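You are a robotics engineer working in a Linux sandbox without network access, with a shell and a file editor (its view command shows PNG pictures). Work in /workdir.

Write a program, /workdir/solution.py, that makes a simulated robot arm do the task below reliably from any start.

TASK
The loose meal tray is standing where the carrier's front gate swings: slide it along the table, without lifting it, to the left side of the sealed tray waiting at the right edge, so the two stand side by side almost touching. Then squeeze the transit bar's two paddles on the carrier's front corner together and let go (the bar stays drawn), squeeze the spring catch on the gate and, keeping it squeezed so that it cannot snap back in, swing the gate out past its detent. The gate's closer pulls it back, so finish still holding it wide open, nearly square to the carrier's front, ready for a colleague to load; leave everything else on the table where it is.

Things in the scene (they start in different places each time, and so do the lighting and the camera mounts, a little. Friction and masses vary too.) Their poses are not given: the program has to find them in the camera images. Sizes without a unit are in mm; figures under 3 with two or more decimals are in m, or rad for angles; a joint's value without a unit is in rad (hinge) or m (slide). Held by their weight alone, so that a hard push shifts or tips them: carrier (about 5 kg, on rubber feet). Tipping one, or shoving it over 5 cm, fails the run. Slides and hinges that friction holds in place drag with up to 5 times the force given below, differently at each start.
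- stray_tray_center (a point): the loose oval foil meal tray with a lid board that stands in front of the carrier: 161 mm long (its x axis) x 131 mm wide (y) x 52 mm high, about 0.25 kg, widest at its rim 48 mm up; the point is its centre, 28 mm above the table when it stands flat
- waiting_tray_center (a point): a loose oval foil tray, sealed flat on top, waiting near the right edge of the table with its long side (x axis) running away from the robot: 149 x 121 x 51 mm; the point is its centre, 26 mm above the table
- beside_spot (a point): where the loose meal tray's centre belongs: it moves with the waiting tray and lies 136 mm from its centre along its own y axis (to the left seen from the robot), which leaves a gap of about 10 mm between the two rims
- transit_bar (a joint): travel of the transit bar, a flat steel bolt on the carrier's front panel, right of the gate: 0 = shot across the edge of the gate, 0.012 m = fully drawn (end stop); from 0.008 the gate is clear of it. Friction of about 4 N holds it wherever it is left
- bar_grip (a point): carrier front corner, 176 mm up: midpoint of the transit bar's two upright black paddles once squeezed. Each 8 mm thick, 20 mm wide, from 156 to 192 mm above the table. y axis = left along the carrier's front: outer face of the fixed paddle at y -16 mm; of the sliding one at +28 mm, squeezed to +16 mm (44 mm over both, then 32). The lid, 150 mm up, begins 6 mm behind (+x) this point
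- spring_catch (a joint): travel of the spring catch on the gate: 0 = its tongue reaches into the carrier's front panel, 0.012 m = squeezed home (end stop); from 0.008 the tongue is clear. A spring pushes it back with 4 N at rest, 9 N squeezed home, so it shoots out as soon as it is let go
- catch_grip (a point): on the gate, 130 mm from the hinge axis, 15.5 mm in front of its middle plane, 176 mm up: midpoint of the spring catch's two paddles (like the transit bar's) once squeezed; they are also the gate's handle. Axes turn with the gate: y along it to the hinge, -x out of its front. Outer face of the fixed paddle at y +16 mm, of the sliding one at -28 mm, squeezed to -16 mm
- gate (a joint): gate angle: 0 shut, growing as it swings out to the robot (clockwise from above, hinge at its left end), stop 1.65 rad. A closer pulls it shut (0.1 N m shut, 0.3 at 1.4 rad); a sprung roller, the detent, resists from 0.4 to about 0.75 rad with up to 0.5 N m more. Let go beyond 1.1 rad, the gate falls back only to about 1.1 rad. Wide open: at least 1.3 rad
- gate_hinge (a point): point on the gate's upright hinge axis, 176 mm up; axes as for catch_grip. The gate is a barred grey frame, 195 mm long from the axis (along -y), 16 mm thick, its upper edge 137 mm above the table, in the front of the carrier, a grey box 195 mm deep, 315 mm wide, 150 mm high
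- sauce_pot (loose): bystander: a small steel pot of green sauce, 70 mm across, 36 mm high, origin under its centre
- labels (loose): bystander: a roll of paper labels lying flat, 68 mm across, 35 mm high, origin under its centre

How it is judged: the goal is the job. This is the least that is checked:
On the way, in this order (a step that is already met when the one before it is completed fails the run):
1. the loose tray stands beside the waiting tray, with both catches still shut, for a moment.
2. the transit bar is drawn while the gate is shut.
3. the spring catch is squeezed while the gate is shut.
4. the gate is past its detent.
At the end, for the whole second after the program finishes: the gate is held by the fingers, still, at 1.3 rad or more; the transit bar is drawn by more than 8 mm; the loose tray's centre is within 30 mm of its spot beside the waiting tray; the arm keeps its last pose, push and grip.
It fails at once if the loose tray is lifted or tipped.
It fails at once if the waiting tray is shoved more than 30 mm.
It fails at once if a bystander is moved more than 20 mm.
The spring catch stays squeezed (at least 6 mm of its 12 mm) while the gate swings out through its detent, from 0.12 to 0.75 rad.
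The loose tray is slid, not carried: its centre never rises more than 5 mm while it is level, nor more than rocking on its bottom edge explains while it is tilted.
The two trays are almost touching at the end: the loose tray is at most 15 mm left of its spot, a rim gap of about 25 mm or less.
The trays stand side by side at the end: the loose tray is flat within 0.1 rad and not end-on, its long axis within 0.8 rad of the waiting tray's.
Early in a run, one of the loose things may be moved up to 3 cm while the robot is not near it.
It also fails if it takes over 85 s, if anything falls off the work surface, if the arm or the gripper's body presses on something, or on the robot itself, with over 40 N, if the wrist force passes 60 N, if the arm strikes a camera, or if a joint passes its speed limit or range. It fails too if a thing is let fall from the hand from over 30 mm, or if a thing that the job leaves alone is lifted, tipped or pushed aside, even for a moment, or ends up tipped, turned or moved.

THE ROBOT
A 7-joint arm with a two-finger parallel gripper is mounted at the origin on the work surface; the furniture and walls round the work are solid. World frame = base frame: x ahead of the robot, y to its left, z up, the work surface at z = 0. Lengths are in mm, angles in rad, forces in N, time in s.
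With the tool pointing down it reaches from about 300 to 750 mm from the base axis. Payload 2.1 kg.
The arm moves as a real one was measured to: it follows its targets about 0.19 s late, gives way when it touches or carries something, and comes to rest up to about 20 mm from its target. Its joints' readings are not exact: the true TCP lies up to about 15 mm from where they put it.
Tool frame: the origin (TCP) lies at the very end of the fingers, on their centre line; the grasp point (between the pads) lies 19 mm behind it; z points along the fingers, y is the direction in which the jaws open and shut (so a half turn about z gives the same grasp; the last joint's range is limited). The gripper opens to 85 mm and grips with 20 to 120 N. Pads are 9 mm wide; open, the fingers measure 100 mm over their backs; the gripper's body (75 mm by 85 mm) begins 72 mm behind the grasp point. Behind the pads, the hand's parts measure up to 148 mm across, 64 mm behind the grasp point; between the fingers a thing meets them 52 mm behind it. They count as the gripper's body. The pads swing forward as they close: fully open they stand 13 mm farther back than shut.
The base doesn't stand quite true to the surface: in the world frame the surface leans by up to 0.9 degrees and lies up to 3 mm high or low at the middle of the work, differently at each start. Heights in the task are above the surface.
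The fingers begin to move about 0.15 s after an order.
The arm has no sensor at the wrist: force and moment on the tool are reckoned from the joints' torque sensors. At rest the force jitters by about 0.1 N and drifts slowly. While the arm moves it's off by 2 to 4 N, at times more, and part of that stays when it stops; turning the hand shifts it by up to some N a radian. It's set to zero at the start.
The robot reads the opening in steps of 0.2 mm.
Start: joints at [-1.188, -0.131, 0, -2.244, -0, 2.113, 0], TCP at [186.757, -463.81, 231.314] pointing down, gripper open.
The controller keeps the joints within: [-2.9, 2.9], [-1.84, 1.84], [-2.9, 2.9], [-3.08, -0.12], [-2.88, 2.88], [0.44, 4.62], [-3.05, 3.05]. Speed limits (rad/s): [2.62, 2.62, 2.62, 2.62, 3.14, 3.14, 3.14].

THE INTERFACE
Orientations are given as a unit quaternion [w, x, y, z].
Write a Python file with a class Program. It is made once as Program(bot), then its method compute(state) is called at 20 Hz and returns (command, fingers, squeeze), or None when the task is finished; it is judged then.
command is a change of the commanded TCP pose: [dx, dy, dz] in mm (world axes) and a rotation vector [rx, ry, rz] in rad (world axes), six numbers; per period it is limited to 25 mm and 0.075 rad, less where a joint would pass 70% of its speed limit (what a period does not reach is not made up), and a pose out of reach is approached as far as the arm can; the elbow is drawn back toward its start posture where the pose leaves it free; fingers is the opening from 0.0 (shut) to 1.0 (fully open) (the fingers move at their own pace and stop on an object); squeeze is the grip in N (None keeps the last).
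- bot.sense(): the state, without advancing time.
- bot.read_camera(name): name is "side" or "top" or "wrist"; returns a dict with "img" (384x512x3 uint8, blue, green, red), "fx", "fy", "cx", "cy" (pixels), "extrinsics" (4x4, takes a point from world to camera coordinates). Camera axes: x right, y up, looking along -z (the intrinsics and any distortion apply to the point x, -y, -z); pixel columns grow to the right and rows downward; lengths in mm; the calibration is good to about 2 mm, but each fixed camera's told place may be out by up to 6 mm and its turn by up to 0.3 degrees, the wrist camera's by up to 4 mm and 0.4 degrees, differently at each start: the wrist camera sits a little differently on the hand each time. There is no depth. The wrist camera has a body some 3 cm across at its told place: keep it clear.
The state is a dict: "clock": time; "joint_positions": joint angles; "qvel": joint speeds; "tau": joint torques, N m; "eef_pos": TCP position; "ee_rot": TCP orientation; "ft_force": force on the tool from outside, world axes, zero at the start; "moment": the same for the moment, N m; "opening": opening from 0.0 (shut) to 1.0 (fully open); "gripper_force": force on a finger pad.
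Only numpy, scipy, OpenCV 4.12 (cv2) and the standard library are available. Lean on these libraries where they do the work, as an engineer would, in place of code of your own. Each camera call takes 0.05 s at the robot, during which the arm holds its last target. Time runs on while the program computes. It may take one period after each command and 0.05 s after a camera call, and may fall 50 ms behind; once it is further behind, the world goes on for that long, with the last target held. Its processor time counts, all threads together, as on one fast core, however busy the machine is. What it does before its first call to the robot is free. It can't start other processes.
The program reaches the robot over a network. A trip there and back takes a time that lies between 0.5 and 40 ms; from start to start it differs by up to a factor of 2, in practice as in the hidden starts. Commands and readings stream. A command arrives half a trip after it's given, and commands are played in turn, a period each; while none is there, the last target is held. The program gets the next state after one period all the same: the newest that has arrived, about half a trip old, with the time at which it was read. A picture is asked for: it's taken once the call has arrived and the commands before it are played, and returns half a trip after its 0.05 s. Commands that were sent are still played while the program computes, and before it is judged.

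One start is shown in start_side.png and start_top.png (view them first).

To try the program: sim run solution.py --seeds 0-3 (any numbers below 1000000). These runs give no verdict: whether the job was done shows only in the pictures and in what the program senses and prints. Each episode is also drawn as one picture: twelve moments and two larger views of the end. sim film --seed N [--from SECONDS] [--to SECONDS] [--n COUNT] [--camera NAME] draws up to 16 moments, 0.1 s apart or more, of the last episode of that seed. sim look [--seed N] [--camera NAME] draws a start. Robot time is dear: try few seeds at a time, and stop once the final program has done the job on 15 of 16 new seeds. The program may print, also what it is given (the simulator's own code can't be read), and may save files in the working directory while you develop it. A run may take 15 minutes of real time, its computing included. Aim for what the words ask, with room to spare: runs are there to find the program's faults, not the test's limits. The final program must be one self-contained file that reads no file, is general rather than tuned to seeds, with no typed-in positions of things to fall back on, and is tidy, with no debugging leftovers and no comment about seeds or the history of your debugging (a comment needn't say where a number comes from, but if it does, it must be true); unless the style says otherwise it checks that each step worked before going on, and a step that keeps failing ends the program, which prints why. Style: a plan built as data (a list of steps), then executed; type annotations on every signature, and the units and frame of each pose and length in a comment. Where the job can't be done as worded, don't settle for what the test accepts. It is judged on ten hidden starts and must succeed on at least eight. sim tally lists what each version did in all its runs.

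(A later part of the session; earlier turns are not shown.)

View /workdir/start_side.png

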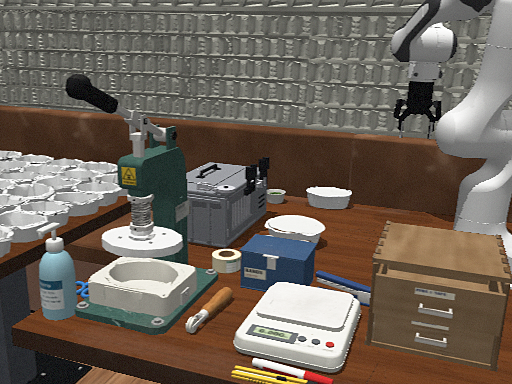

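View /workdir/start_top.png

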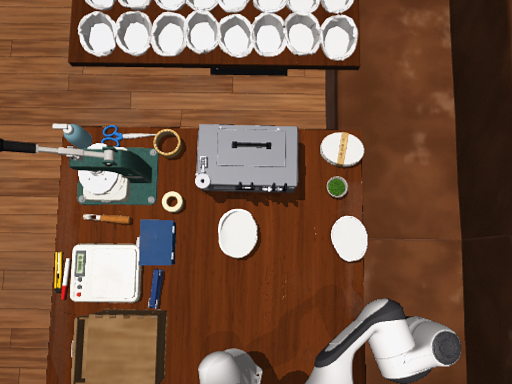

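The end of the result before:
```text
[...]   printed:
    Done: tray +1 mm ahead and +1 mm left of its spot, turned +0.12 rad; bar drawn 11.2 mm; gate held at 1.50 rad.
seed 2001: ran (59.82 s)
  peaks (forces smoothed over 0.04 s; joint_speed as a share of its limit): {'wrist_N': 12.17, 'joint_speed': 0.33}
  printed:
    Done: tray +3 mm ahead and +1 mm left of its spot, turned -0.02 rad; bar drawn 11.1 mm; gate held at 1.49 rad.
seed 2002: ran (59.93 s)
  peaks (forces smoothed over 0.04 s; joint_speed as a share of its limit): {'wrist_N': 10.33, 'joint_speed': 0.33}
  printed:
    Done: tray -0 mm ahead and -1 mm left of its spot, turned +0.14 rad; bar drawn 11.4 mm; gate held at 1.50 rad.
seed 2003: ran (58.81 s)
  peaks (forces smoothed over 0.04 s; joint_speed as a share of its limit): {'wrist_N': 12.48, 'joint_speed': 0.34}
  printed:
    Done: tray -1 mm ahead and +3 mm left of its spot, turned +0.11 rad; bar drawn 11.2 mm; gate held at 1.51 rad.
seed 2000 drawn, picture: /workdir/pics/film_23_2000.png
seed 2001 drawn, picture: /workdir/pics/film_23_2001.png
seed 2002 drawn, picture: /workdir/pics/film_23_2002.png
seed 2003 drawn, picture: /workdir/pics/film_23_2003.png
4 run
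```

```bash
cd /workdir; md5sum solution.py; for r in 2004-2007 2008-2011 2012-2015; do sim run solution.py --seeds $r | tee -a data/final.txt | grep -v "drawn, pic\|printed"; grep -q "Stopped\|Trying" data/final.txt && break; done
```

```text
6c1ec9a11bb23fd19039df48ea5f2baa  solution.py
seed 2004: ran (59.73 s)
  peaks (forces smoothed over 0.04 s; joint_speed as a share of its limit): {'wrist_N': 12.24, 'joint_speed': 0.34}
    Done: tray +0 mm ahead and +3 mm left of its spot, turned -0.03 rad; bar drawn 11.3 mm; gate held at 1.52 rad.
seed 2005: ran (59.73 s)
  peaks (forces smoothed over 0.04 s; joint_speed as a share of its limit): {'wrist_N': 13.7, 'joint_speed': 0.34}
    Done: tray +0 mm ahead and +0 mm left of its spot, turned +0.02 rad; bar drawn 11.6 mm; gate held at 1.52 rad.
seed 2006: ran (61.98 s)
  peaks (forces smoothed over 0.04 s; joint_speed as a share of its limit): {'wrist_N': 10.98, 'joint_speed': 0.31}
    Done: tray -1 mm ahead and -2 mm left of its spot, turned +0.13 rad; bar drawn 11.2 mm; gate held at 1.51 rad.
seed 2007: ran (58.92 s)
  peaks (forces smoothed over 0.04 s; joint_speed as a share of its limit): {'wrist_N': 13.3, 'joint_speed': 0.32}
    Done: tray +2 mm ahead and -1 mm left of its spot, turned +0.01 rad; bar drawn 11.6 mm; gate held at 1.51 rad.
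4 run
seed 2008: ran (60.73 s)
  peaks (forces smoothed over 0.04 s; joint_speed as a share of its limit): {'wrist_N': 13.12, 'joint_speed': 0.35}
    Done: tray +1 mm ahead and -0 mm left of its spot, turned -0.09 rad; bar drawn 11.4 mm; gate held at 1.50 rad.
seed 2009: ran (60.11 s)
  peaks (forces smoothed over 0.04 s; joint_speed as a share of its limit): {'wrist_N': 13.55, 'joint_speed': 0.33}
    Done: tray -1 mm ahead and -1 mm left of its spot, turned +0.12 rad; bar drawn 11.5 mm; gate held at 1.50 rad.
seed 2010: ran (60.43 s)
  peaks (forces smoothed over 0.04 s; joint_speed as a share of its limit): {'wrist_N': 12.1, 'joint_speed': 0.35}
    Done: tray +1 mm ahead and -1 mm left of its spot, turned -0.05 rad; bar drawn 11.4 mm; gate held at 1.51 rad.
seed 2011: ran (59.02 s)
  peaks (forces smoothed over 0.04 s; joint_speed as a share of its limit): {'wrist_N': 11.93, 'joint_speed': 0.34}
    Done: tray +1 mm ahead and +1 mm left of its spot, turned -0.11 rad; bar drawn 11.5 mm; gate held at 1.50 rad.
4 run
seed 2012: ran (60.63 s)
  peaks (forces smoothed over 0.04 s; joint_speed as a share of its limit): {'wrist_N': 11.52, 'joint_speed': 0.35}
    Done: tray +2 mm ahead and +1 mm left of its spot, turned +0.11 rad; bar drawn 11.1 mm; gate held at 1.51 rad.
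seed 2013: ran (60.59 s)
  peaks (forces smoothed over 0.04 s; joint_speed as a share of its limit): {'wrist_N': 12.0, 'joint_speed': 0.33}
    Done: tray +1 mm ahead and -1 mm left of its spot, turned -0.06 rad; bar drawn 11.4 mm; gate held at 1.50 rad.
seed 2014: ran (60.38 s)
  peaks (forces smoothed over 0.04 s; joint_speed as a share of its limit): {'wrist_N': 13.59, 'joint_speed': 0.32}
    Done: tray -0 mm ahead and +3 mm left of its spot, turned +0.01 rad; bar drawn 11.6 mm; gate held at 1.51 rad.
seed 2015: ran (58.24 s)
  peaks (forces smoothed over 0.04 s; joint_speed as a share of its limit): {'wrist_N': 13.03, 'joint_speed': 0.34}
    Done: tray +2 mm ahead and +1 mm left of its spot, turned -0.10 rad; bar drawn 11.0 mm; gate held at 1.49 rad.
4 run
```

```bash
cd /workdir; cat > dev/v.py <<'E'
import subprocess,re,cv2,glob,numpy as np
E=[];D=[]
def film(*a): return cv2.imread(re.search(r'/workdir\S+png',subprocess.run(['sim','film',*map(str,a)],capture_output=True,text=True).stdout)[0])
for s in range(2000,2016):
    im=cv2.imread(glob.glob(f'pics/film_*_{s}.png')[0]);e=np.vstack([cv2.resize(im[790:990,740:1040],(510,340)),im[860:1060,90:600]]);cv2.putText(e,str(s),(5,22),0,.8,(0,255,255),2);E.append(e)
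    f=cv2.cvtColor(film('--seed',s,'--from',4.9,'--n',2,'--camera','top'),6);h=f.shape[0];w=h*4//3
    a,b=[f[int(.26*h):int(.76*h),k*w+int(.2*w):k*w+int(.76*w)] for k in(0,1)];D.append(cv2.resize(np.dstack([b,b,a]),(510,340),interpolation=cv2.INTER_CUBIC))
for n,X in(('e',E),('d',D)):cv2.imwrite(f'data/v{n}.png',np.vstack([np.hstack(X[i:i+4]) for i in range(0,16,4)]))
cv2.imwrite('data/vf.png',np.vstack([film('--seed',2005,'--from',50.5,'--to',59.5,'--n',12,'--camera','wrist'),film('--seed',2005,'--from',13,'--to',19.5,'--n',12,'--camera','wrist')]))
E
python3 dev/v.py; sim tally; sed -n 1,135p solution.py
```

View /workdir/data/ve.png

View /workdir/data/vd.png

View /workdir/data/vf.png

```text
version 1, dev/p0.py: 1 runs, on seeds 1; peak wrist force 0 N, highest fall 0 mm, largest shift of a thing to be left alone 0 mm
version 2, dev/p1.py: 1 runs, on seeds 1; peak wrist force 1 N, highest fall 0 mm, largest shift of a thing to be left alone 0 mm
version 3, dev/logged.py: 1 runs, on seeds 1; peak wrist force 9 N, highest fall 0 mm, largest shift of a thing to be left alone 0 mm
version 4, dev/logged.py: 1 runs, on seeds 2; peak wrist force 12 N, highest fall 0 mm, largest shift of a thing to be left alone 0 mm
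version 5, dev/logged.py: 4 runs, on seeds 8-11; peak wrist force 13 N, highest fall 0 mm, largest shift of a thing to be left alone 0 mm
version 6, dev/logged.py: 4 runs, on seeds 6,9,13-14; peak wrist force 13 N, highest fall 0 mm, largest shift of a thing to be left alone 0 mm
version 7, solution.py: 4 runs, on seeds 1000-1003; peak wrist force 12 N, highest fall 0 mm, largest shift of a thing to be left alone 3 mm
version 8, dev/logged.py: 1 runs, on seeds 1003; peak wrist force 3 N, highest fall 0 mm, largest shift of a thing to be left alone 3 mm
version 9, solution.py: 2 runs, on seeds 14,1003; peak wrist force 13 N, highest fall 0 mm, largest shift of a thing to be left alone 0 mm
version 10, solution.py as it stands: 16 runs, on seeds 2000-2015; peak wrist force 14 N, highest fall 0 mm, largest shift of a thing to be left alone 0 mm
"""Slide the loose tray beside the waiting one, unlatch the carrier and hold its gate open.

Lengths are in mm, angles in rad, forces in N and times in s throughout.

A pose is [x, y, z, yaw] of an upright frame within another frame. The frames are:
  world    the robot's base: x ahead, y left, z up
  tray     origin on the table under the tray's centre, x along its long axis
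  carrier  origin on the table on the gate's hinge axis, x into the box, y left along its front
  hand     origin at the TCP with the fingers pointing down, y along the jaws' travel, z up
  tool     the robot's own tool frame: the hand frame turned half a turn about x

The top camera only tells the arm where to look. Every contact is aimed with the wrist camera,
which shares the errors of the joint readings, so that they mostly cancel.
"""

from collections import deque
from dataclasses import dataclass
from functools import partial
from itertools import product
from typing import Any, Callable, Iterator, Optional, Sequence

import cv2
import numpy as np
from numpy.typing import ArrayLike
from scipy.ndimage import map_coordinates
from scipy.optimize import least_squares
from scipy.spatial.transform import Rotation

Array = np.ndarray
Pose = np.ndarray  # [x, y, z] mm and yaw rad
Command = tuple[Array, float, float]  # TCP change (mm, rad, world axes), opening 0..1, grip N
Motion = Iterator[Command]
Tone = Callable[[Array], Array]  # colour picture to one number per pixel

PERIOD = 0.05  # s
START_DELAY = 5.0  # s, since things may still be moved about early on

# Arm and gripper.
TRAVEL_SPEED = 220.0  # mm/s, mean over a move
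NEAR_SPEED = 70.0  # mm/s, mean over a move that may touch something
TURN_SPEED = 0.7  # rad/s, mean over a move
FULL_OPENING = 85.0  # mm between the pads
GRIP = 60.0  # N
FINGER_GIVE = 3.5  # mm by which the opening reads less than the thing held with that grip
LAG = 0.25  # s for which the hand runs on after its target has stopped
BUMP_FORCE = 20.0  # N, the change of force on the tool that stops a move
PAD_SIZE = (9.0, 1.3, 45.0)  # mm, tool frame: the black facing of a finger
OPEN_PAD_CENTRES = ((0.0, 43.15, -35.5), (0.0, -43.15, -35.5))  # mm, tool frame

# Trays.
LOOSE_SIZE = (161.0, 131.0)  # mm, tray frame x and y
WAITING_SIZE = (149.0, 121.0)  # mm, tray frame x and y
RIM_HEIGHT = 49.0  # mm above the table
TRAY_ZONE = ((-350.0, -700.0), (-50.0, 50.0))  # mm, carrier frame: corners of the strip searched
RIM_FULLNESS = 1.012  # size of the ellipse that best fits a rim, over the rim's own size
RIM_SLACK = 3.0  # px by which a crumpled foil rim may depart from an ellipse in the wrist view
BESIDE = 136.0  # mm along y of the waiting tray's frame: where the loose tray belongs
PUSH_POSE = (0.0, 71.0, 22.0, -np.pi / 2)  # hand in the tray frame, both open fingers on the rim
PUSH_RUN_UP = 25.0  # mm back along the hand's x, where it comes down and goes up
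PUSH_LIMIT = -112.0  # mm, carrier frame: the furthest x at which the lowered hand clears the box
OVER_TRAYS = 70.0  # mm above the pushing pose
TRAY_VIEW = (15.0, -15.0, 280.0)  # mm, world axes: from a tray to the TCP that looks at it
PAIR_VIEW = (15.0, 10.0, 350.0)  # mm, world axes: the same from midway between both trays

# Carrier.
LID_SIZE = (195.0, 315.0)  # mm, carrier frame x and y
LID_HEIGHT = 150.0  # mm above the table
LID_BACK = (186.0, -137.0)  # mm, carrier frame: middle of the lid's back edge
CAP_SIZE, CAP_HEIGHT = (12.6, 12.6), 163.0  # mm, carrier frame: the dark cap on the hinge
PADDLE_SIZE = (20.0, 8.0, 36.0)  # mm, carrier frame
PADDLE_ROUNDING = 2.5  # mm, radius of a paddle's edges
PADDLE_X, PADDLE_Z = -15.5, 174.0  # mm, carrier frame: centre of every paddle
LATCH_TRAVEL = 12.0  # mm along the carrier's y
SQUEEZED_WIDTH = 32.0  # mm over both paddles of a latch that is squeezed home
STRADDLE_OPENING = 66.0  # mm between the pads on their way down round a latch
GRIP_HEIGHT = 163.0  # mm, carrier frame z of the TCP on a latch
HOVER_HEIGHT = 220.0  # mm, carrier frame z of the TCP clear above a latch
CARRIER_VIEW = (5.0, -130.0, 330.0, 0.0)  # hand in the carrier frame, seeing its whole front
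OPEN_ANGLE = 1.54  # rad, gate angle aimed for
SWING_SPEED = 0.3  # rad/s, mean over the swing


class StepFailed(Exception):
    """A step did not have its intended effect; the message says why."""


@dataclass(frozen=True)
class Step:
    """One entry of the plan: stages run in turn, each raising StepFailed if it did not work."""

    name: str
    stages: Sequence[Callable[[], Motion]]
    tries: int = 3


@dataclass(frozen=True)
class Latch:
    """A fixed and a sliding paddle on the carrier's front."""

    name: str
    grip_y: float  # mm, carrier frame: midpoint of the paddles once squeezed
    side: int  # +1 if the sliding paddle is the left one, -1 if the right


@dataclass(frozen=True)
class Push:
    """One push of the loose tray; lengths are in the waiting tray's frame."""

    short: float  # mm in y, left of the tray's spot, where the push ends
    speed: float  # mm/s, mean
    straighten: bool  # whether the tray is turned parallel to the waiting one on the way
    tolerance: tuple[float, float]  # mm that the tray may be out in x, and too far left in y


LONG_PUSH = Push(short=38.0, speed=NEAR_SPEED, straighten=True, tolerance=(45.0, 45.0))
LAST_PUSH = Push(short=0.0, speed=NEAR_SPEED / 2, straighten=False, tolerance=(20.0, 7.0))
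BAR = Latch("transit bar", -247.5, +1)
CATCH = Latch("spring catch", -130.0, -1)


def require(condition: bool, reason: str) -> None:
    """Fail the current step unless the condition holds."""
    if not condition:
        raise StepFailed(reason)


# ---------------------------------------------------------------------------------- geometry


def place(frame: Pose, points: ArrayLike) -> Array:
    """Points (mm) given in a frame, expressed in that frame's parent."""
    return Rotation.from_rotvec([0.0, 0.0, frame[3]]).apply(points) + frame[:3]


def compose(frame: Pose, pose: ArrayLike) -> Pose:
```

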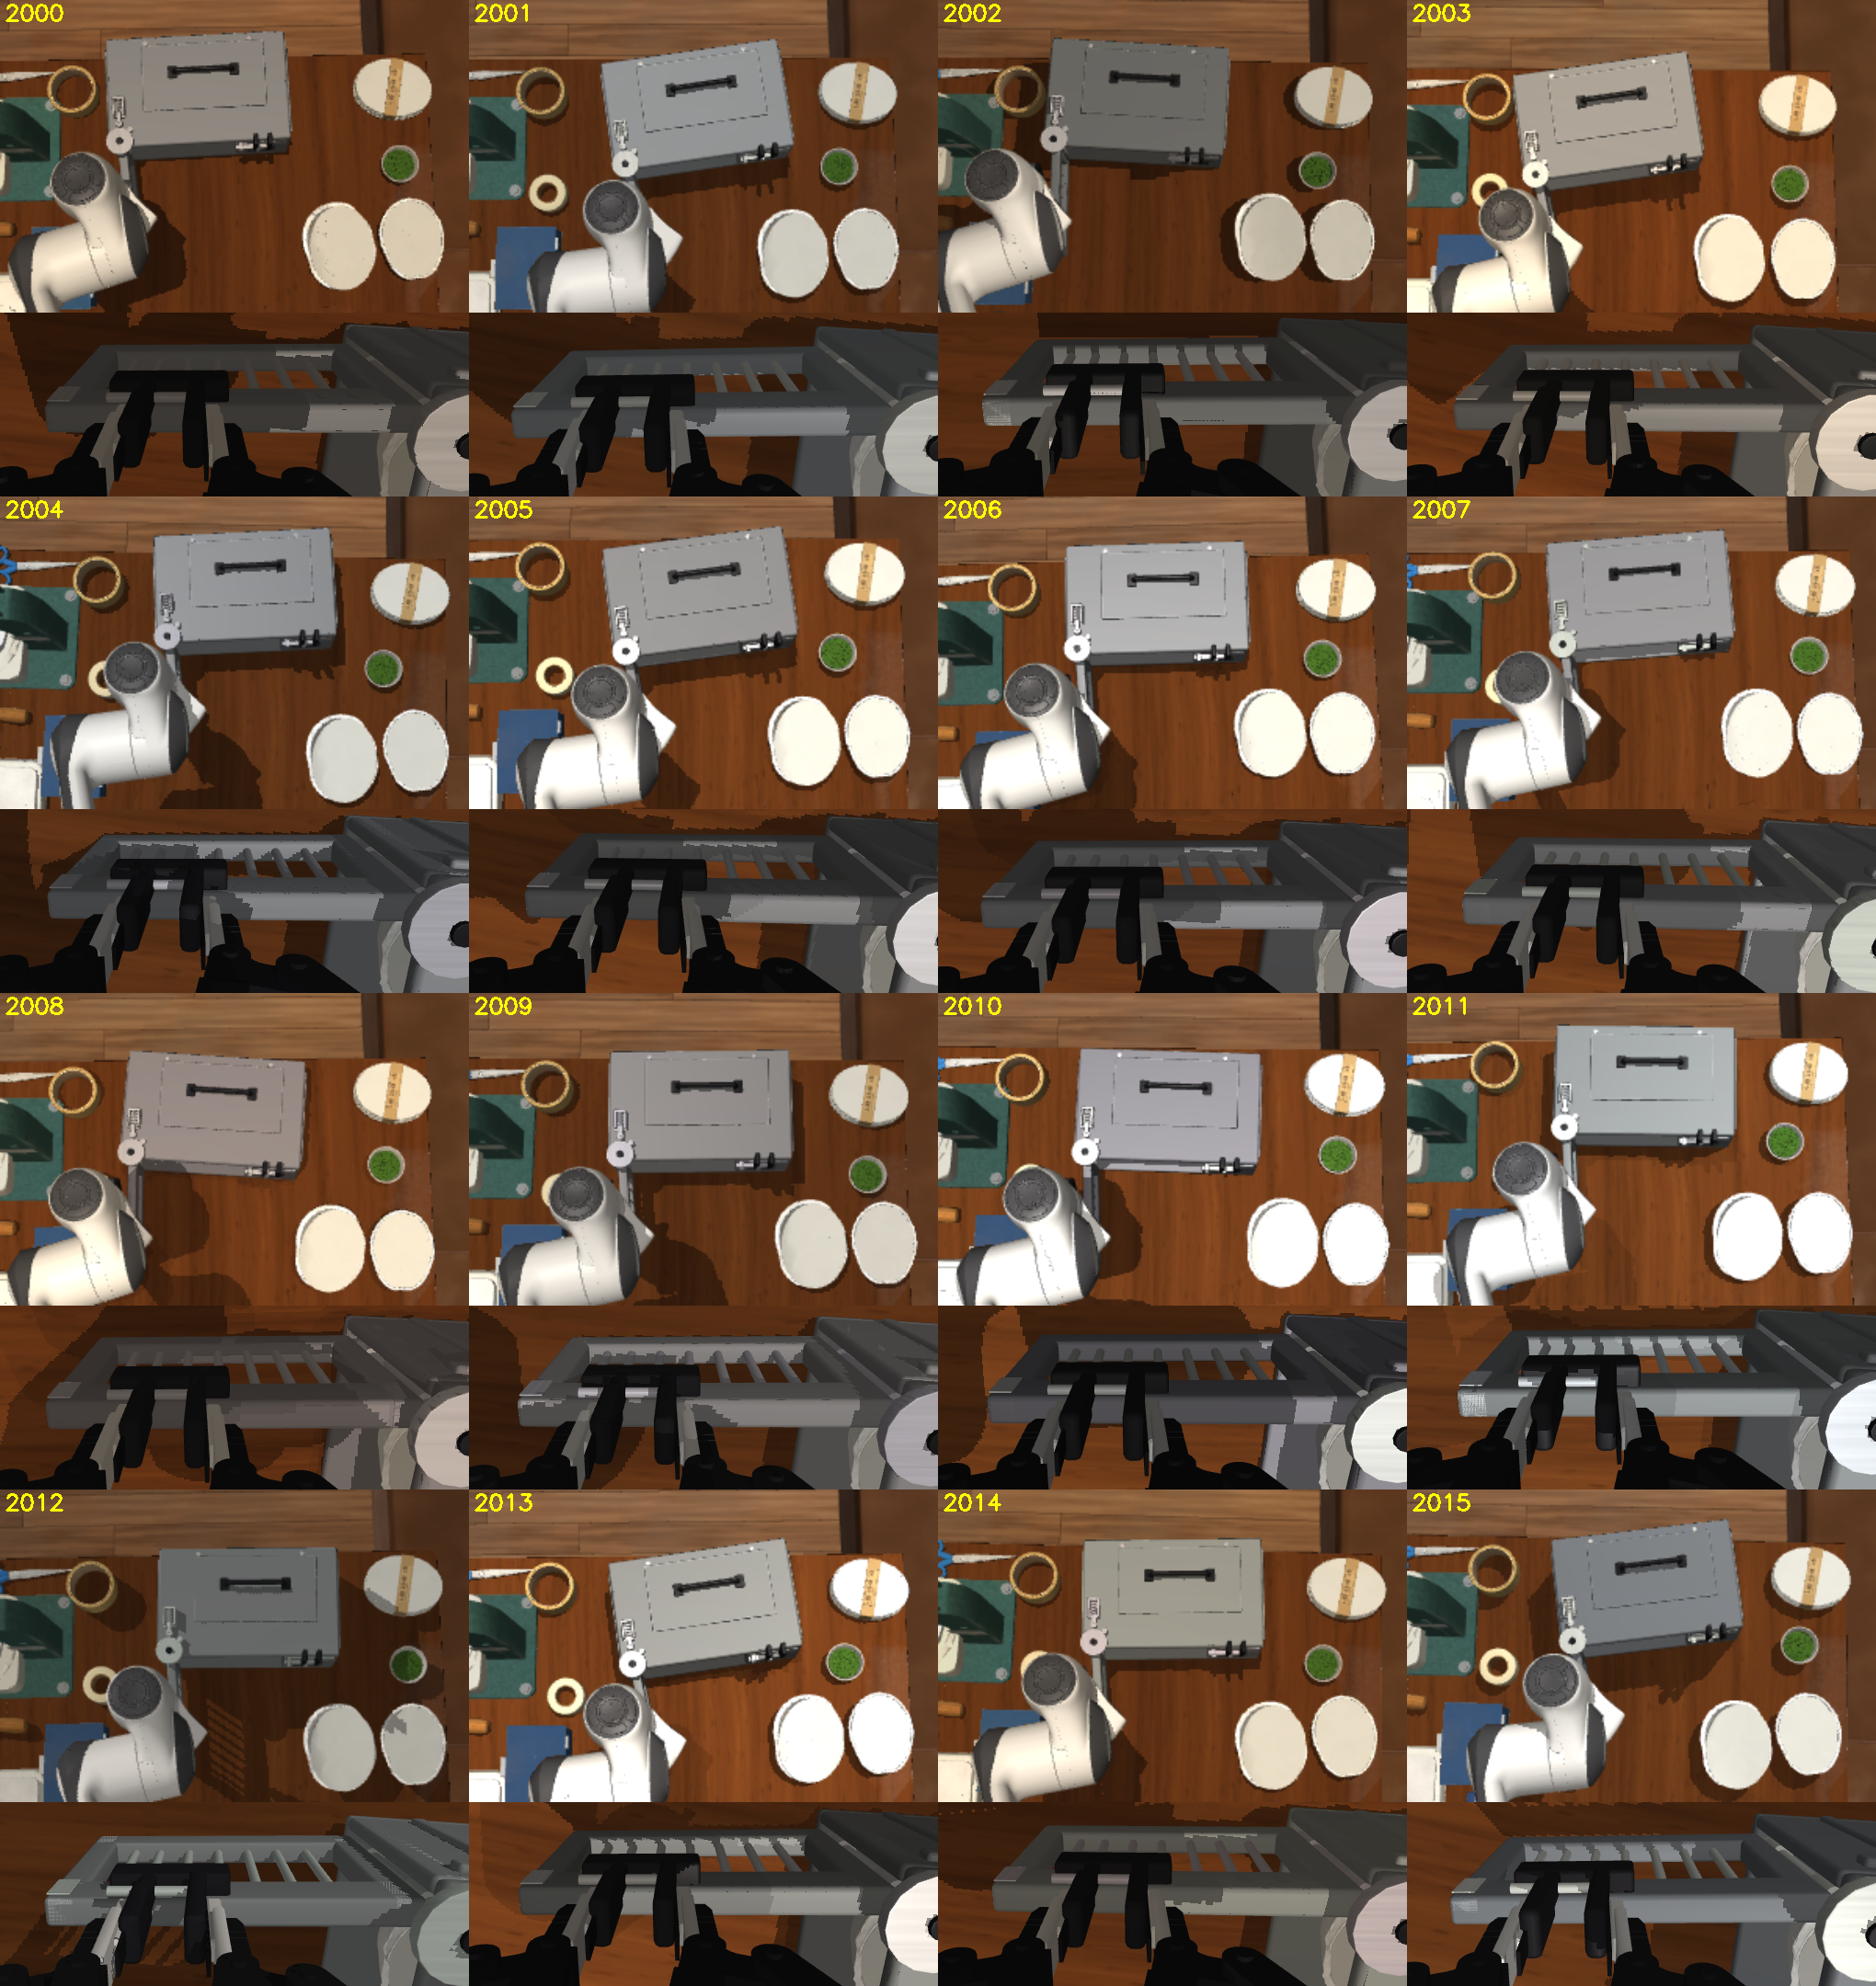

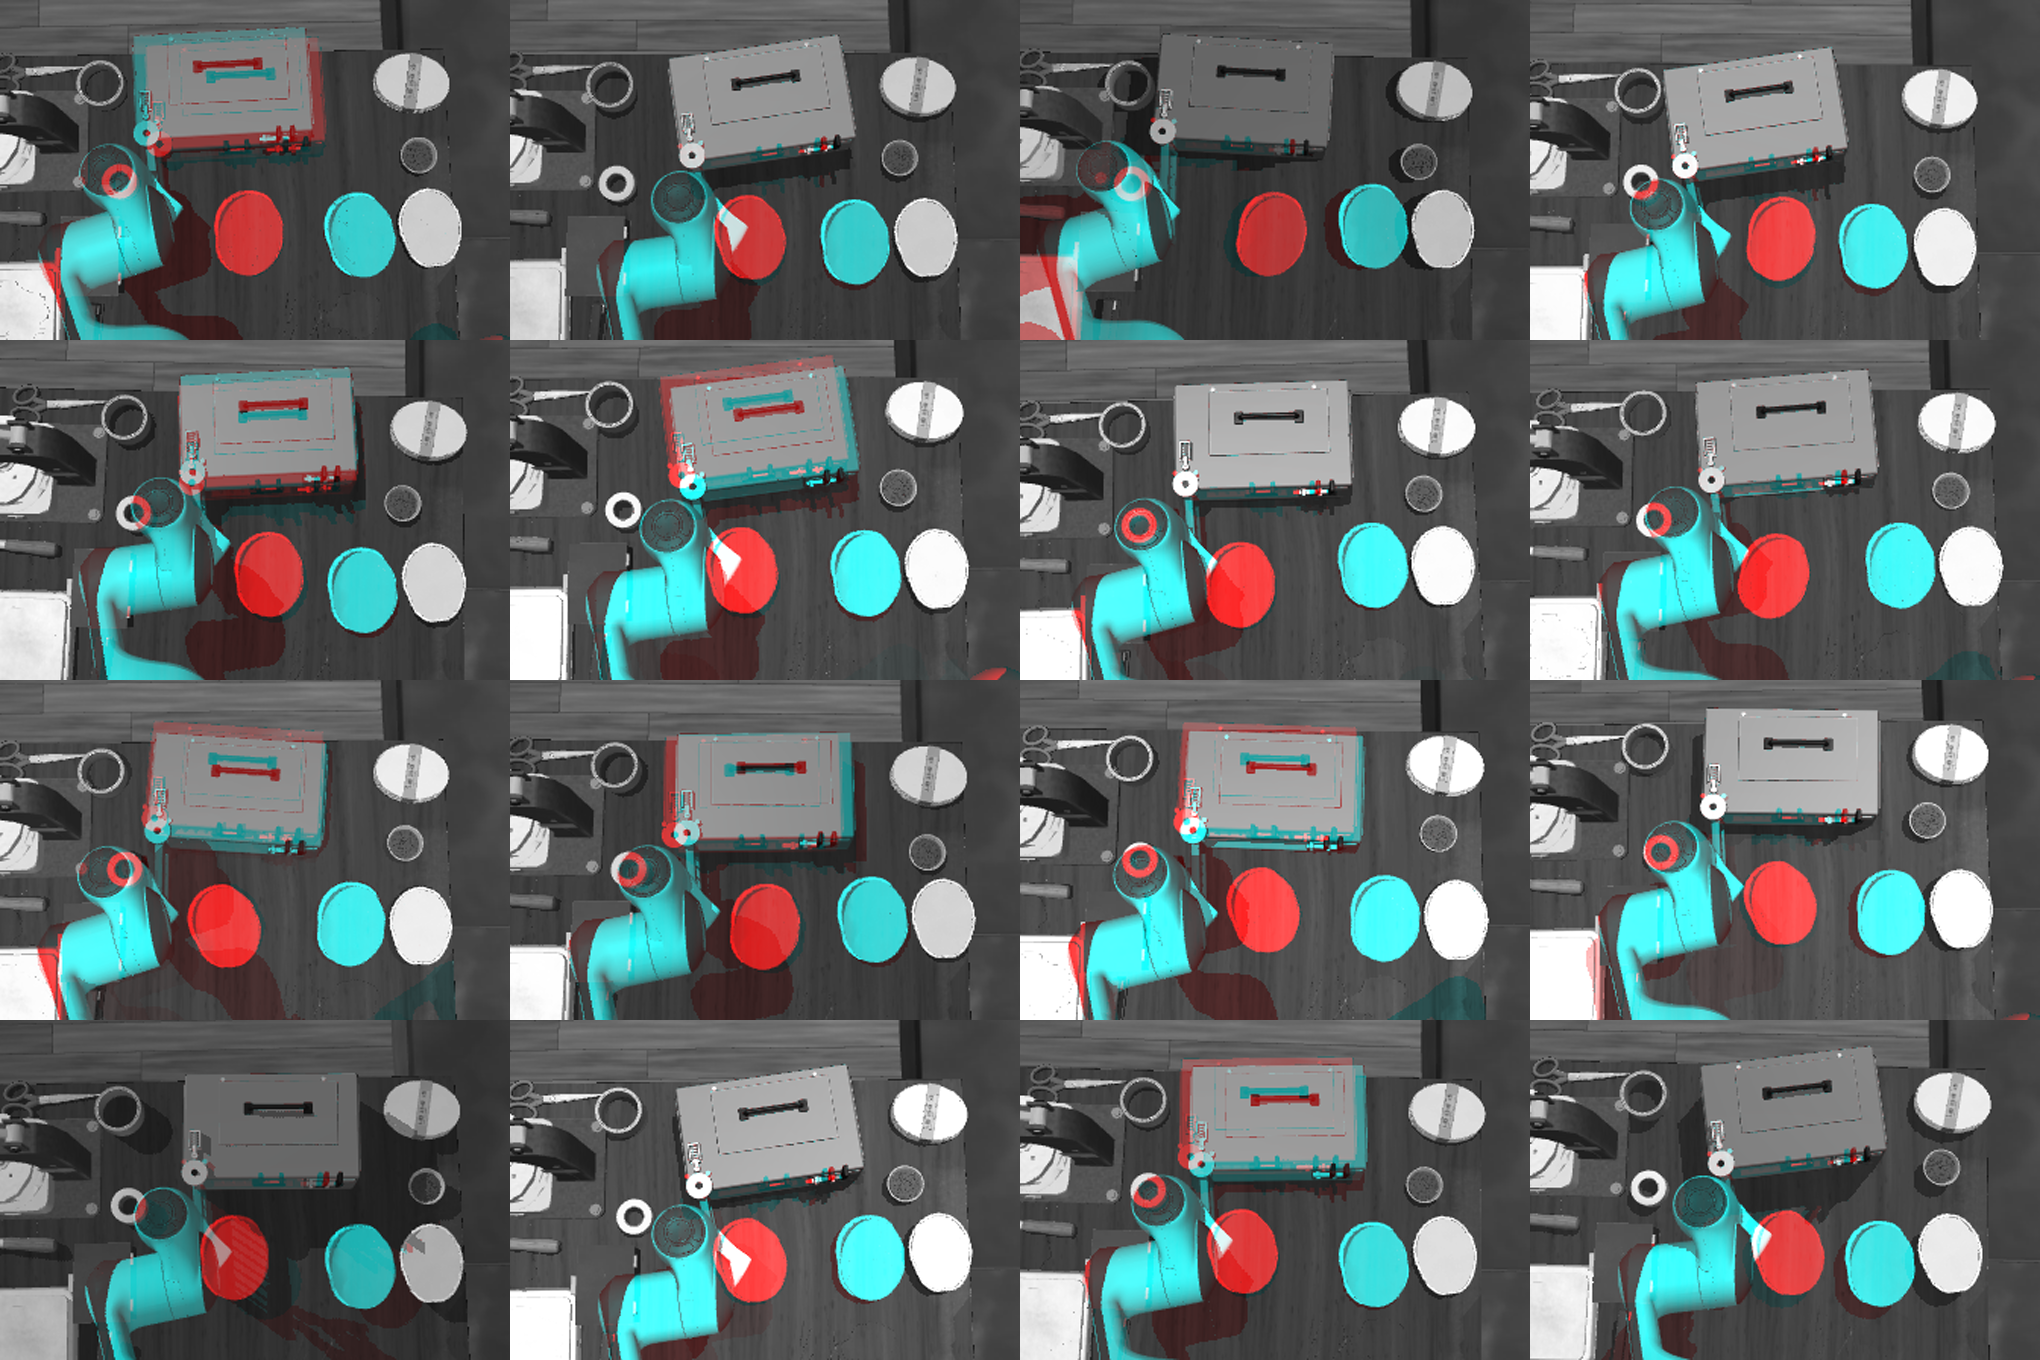

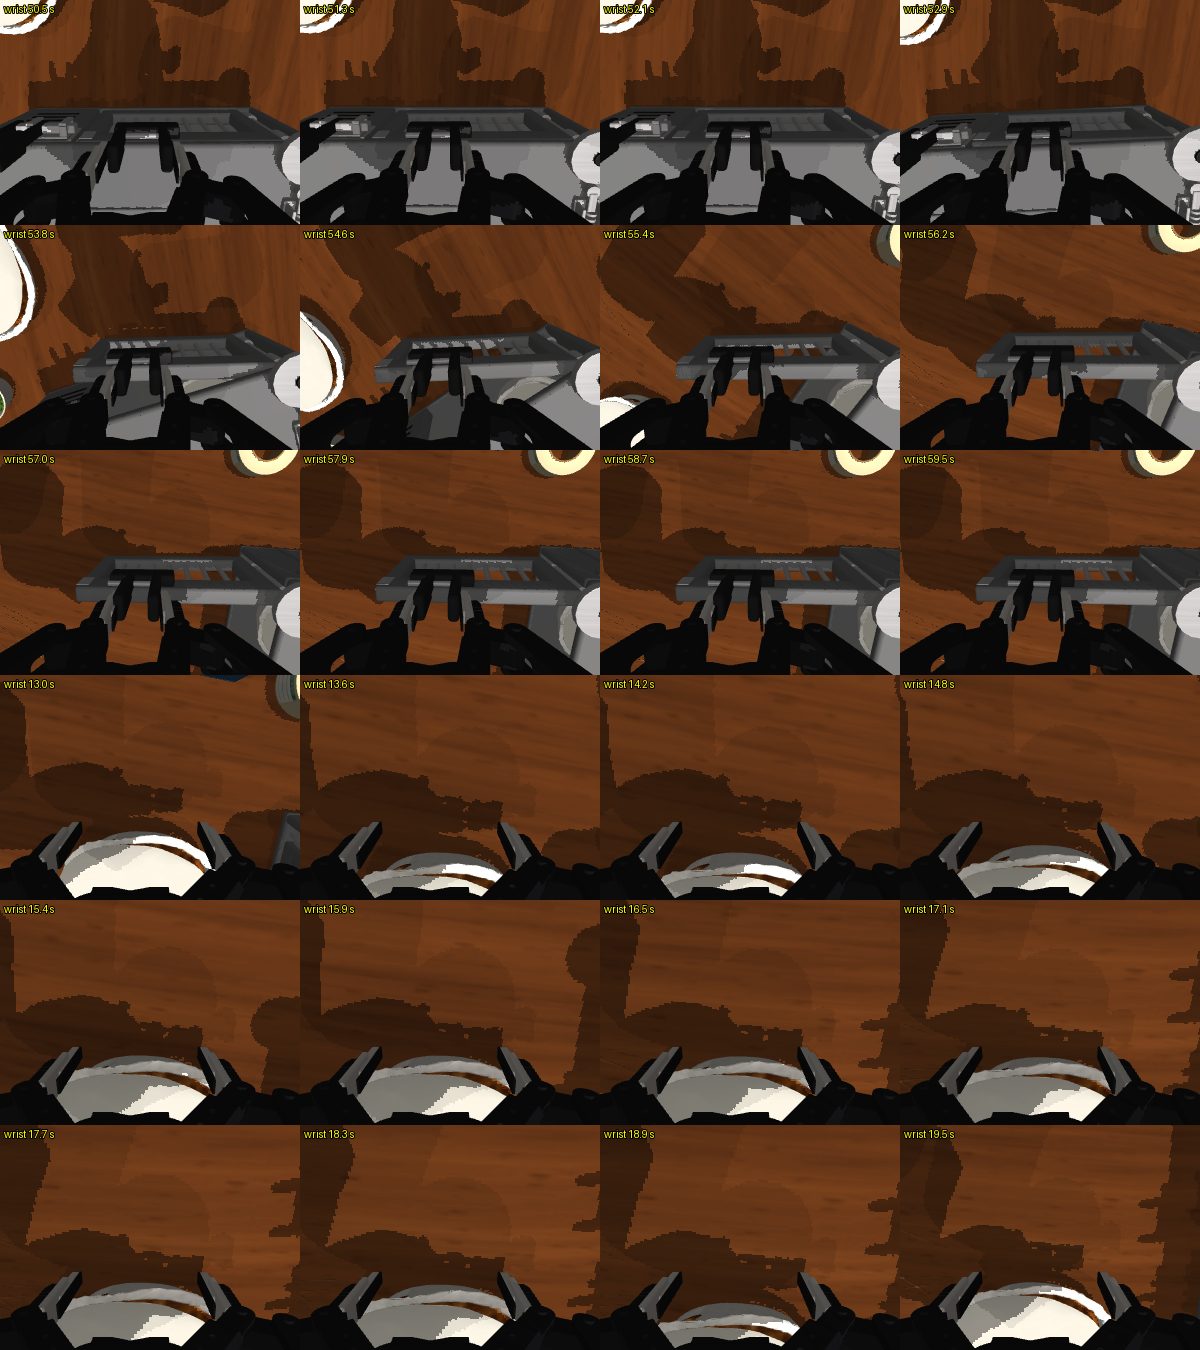

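```bash
cd /workdir; cat > dev/v2.py <<'E'
import subprocess,re,cv2,numpy as np
def film(s,a,b):
    im=cv2.imread(re.search(r'/workdir\S+png',subprocess.run(f'sim film --seed {s} --from {a} --to {b} --n 16 --camera top'.split(),capture_output=True,text=True).stdout)[0]);h,w=im.shape[0]//4,im.shape[1]//4
    return [im[r*h:(r+1)*h,c*w:(c+1)*w] for r in range(4) for c in range(4)]
def ch(T,a,b,c,d):
    h,w=T[0].shape[:2];M=[(cv2.cvtColor(t,40)[...,1]<75)[int(a*h):int(b*h),int(c*w):int(d*w)] for t in T]
    return [int((M[i]^M[i-1]).sum()) for i in range(1,16)]
O=[]
for s in (2000,2004,2005,2008,2009,2010,2014):
    T=film(s,5,12.5);c=ch(T,.28,.4,.36,.62);k=int(np.argmax(c));print(s,'carrier',5+k*.5,c);O.append(np.hstack([T[k],T[k+1]]))
    print('   from just after the jump to the end:',ch([T[k+1]]+[film(s,58,59.5)[-1]]*15,.28,.4,.36,.62)[0])
for s in (2001,2002,2003,2006,2007,2011,2012,2013,2015): print(s,'tray',ch(film(s,5,12.5),.52,.68,.4,.53),'before 5 s',max(ch(film(s,0,5),.28,.68,.36,.72)))
O.append(O[0]*0);cv2.imwrite('data/z.png',np.vstack([np.hstack(O[i:i+2]) for i in range(0,8,2)]))
E
python3 dev/v2.py
```

View /workdir/data/z.png

```text
2000 carrier 8.0 [0, 0, 0, 0, 0, 0, 258, 0, 0, 0, 0, 0, 0, 0, 0]
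   from just after the jump to the end: 3
2004 carrier 8.0 [0, 0, 0, 0, 0, 0, 191, 0, 0, 0, 0, 0, 0, 0, 0]
   from just after the jump to the end: 1
2005 carrier 6.0 [0, 0, 354, 0, 0, 0, 0, 0, 0, 0, 0, 0, 0, 0, 0]
   from just after the jump to the end: 2
2008 carrier 6.5 [0, 0, 0, 251, 0, 0, 0, 0, 0, 0, 0, 0, 0, 0, 0]
   from just after the jump to the end: 1
2009 carrier 7.5 [0, 0, 0, 0, 0, 143, 0, 0, 0, 0, 0, 0, 0, 0, 0]
   from just after the jump to the end: 0
2010 carrier 6.0 [0, 0, 234, 0, 0, 0, 0, 0, 0, 0, 0, 0, 0, 0, 0]
   from just after the jump to the end: 1
2014 carrier 7.5 [0, 0, 0, 0, 0, 241, 0, 0, 0, 0, 0, 0, 0, 0, 0]
   from just after the jump to the end: 2
2001 tray [0, 0, 250, 0, 0, 0, 431, 363, 29, 10, 4, 477, 119, 3, 12] before 5 s 0
2002 tray [0, 0, 4, 181, 1, 1, 273, 425, 254, 21, 9, 49, 451, 72, 14] before 5 s 0
2003 tray [0, 0, 0, 0, 0, 0, 249, 496, 31, 11, 6, 360, 341, 4, 13] before 5 s 0
2006 tray [0, 0, 0, 0, 0, 104, 143, 577, 700, 11, 8, 10, 271, 65, 0] before 5 s 0
2007 tray [0, 0, 0, 0, 0, 228, 260, 449, 318, 23, 13, 165, 171, 20, 14] before 5 s 0
2011 tray [0, 0, 273, 1, 0, 0, 207, 517, 40, 11, 7, 213, 198, 10, 10] before 5 s 0
2012 tray [0, 0, 147, 0, 0, 0, 288, 406, 374, 30, 14, 293, 173, 7, 11] before 5 s 0
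2013 tray [0, 0, 0, 0, 0, 161, 195, 454, 364, 36, 8, 10, 502, 106, 0] before 5 s 0
2015 tray [0, 0, 0, 0, 241, 0, 271, 494, 28, 8, 9, 245, 235, 11, 28] before 5 s 0
```

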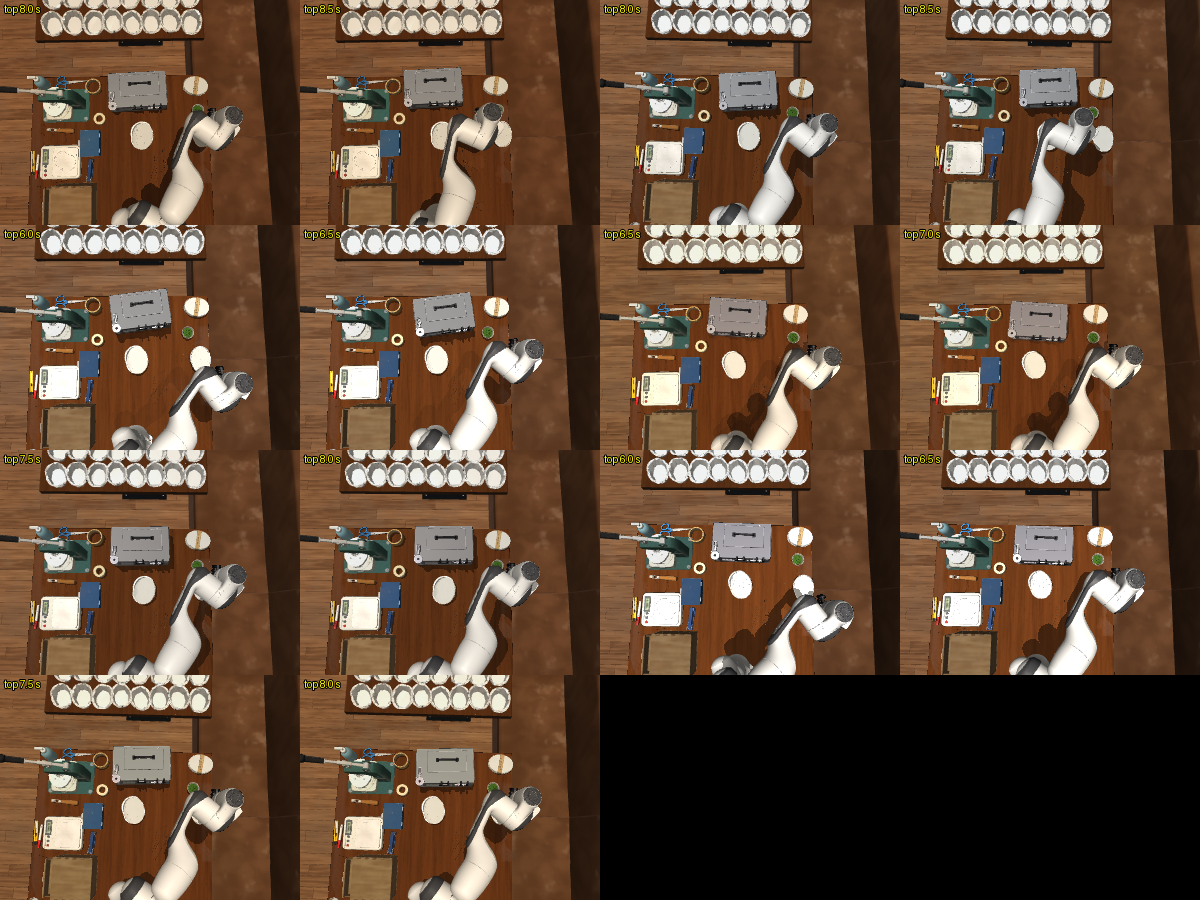

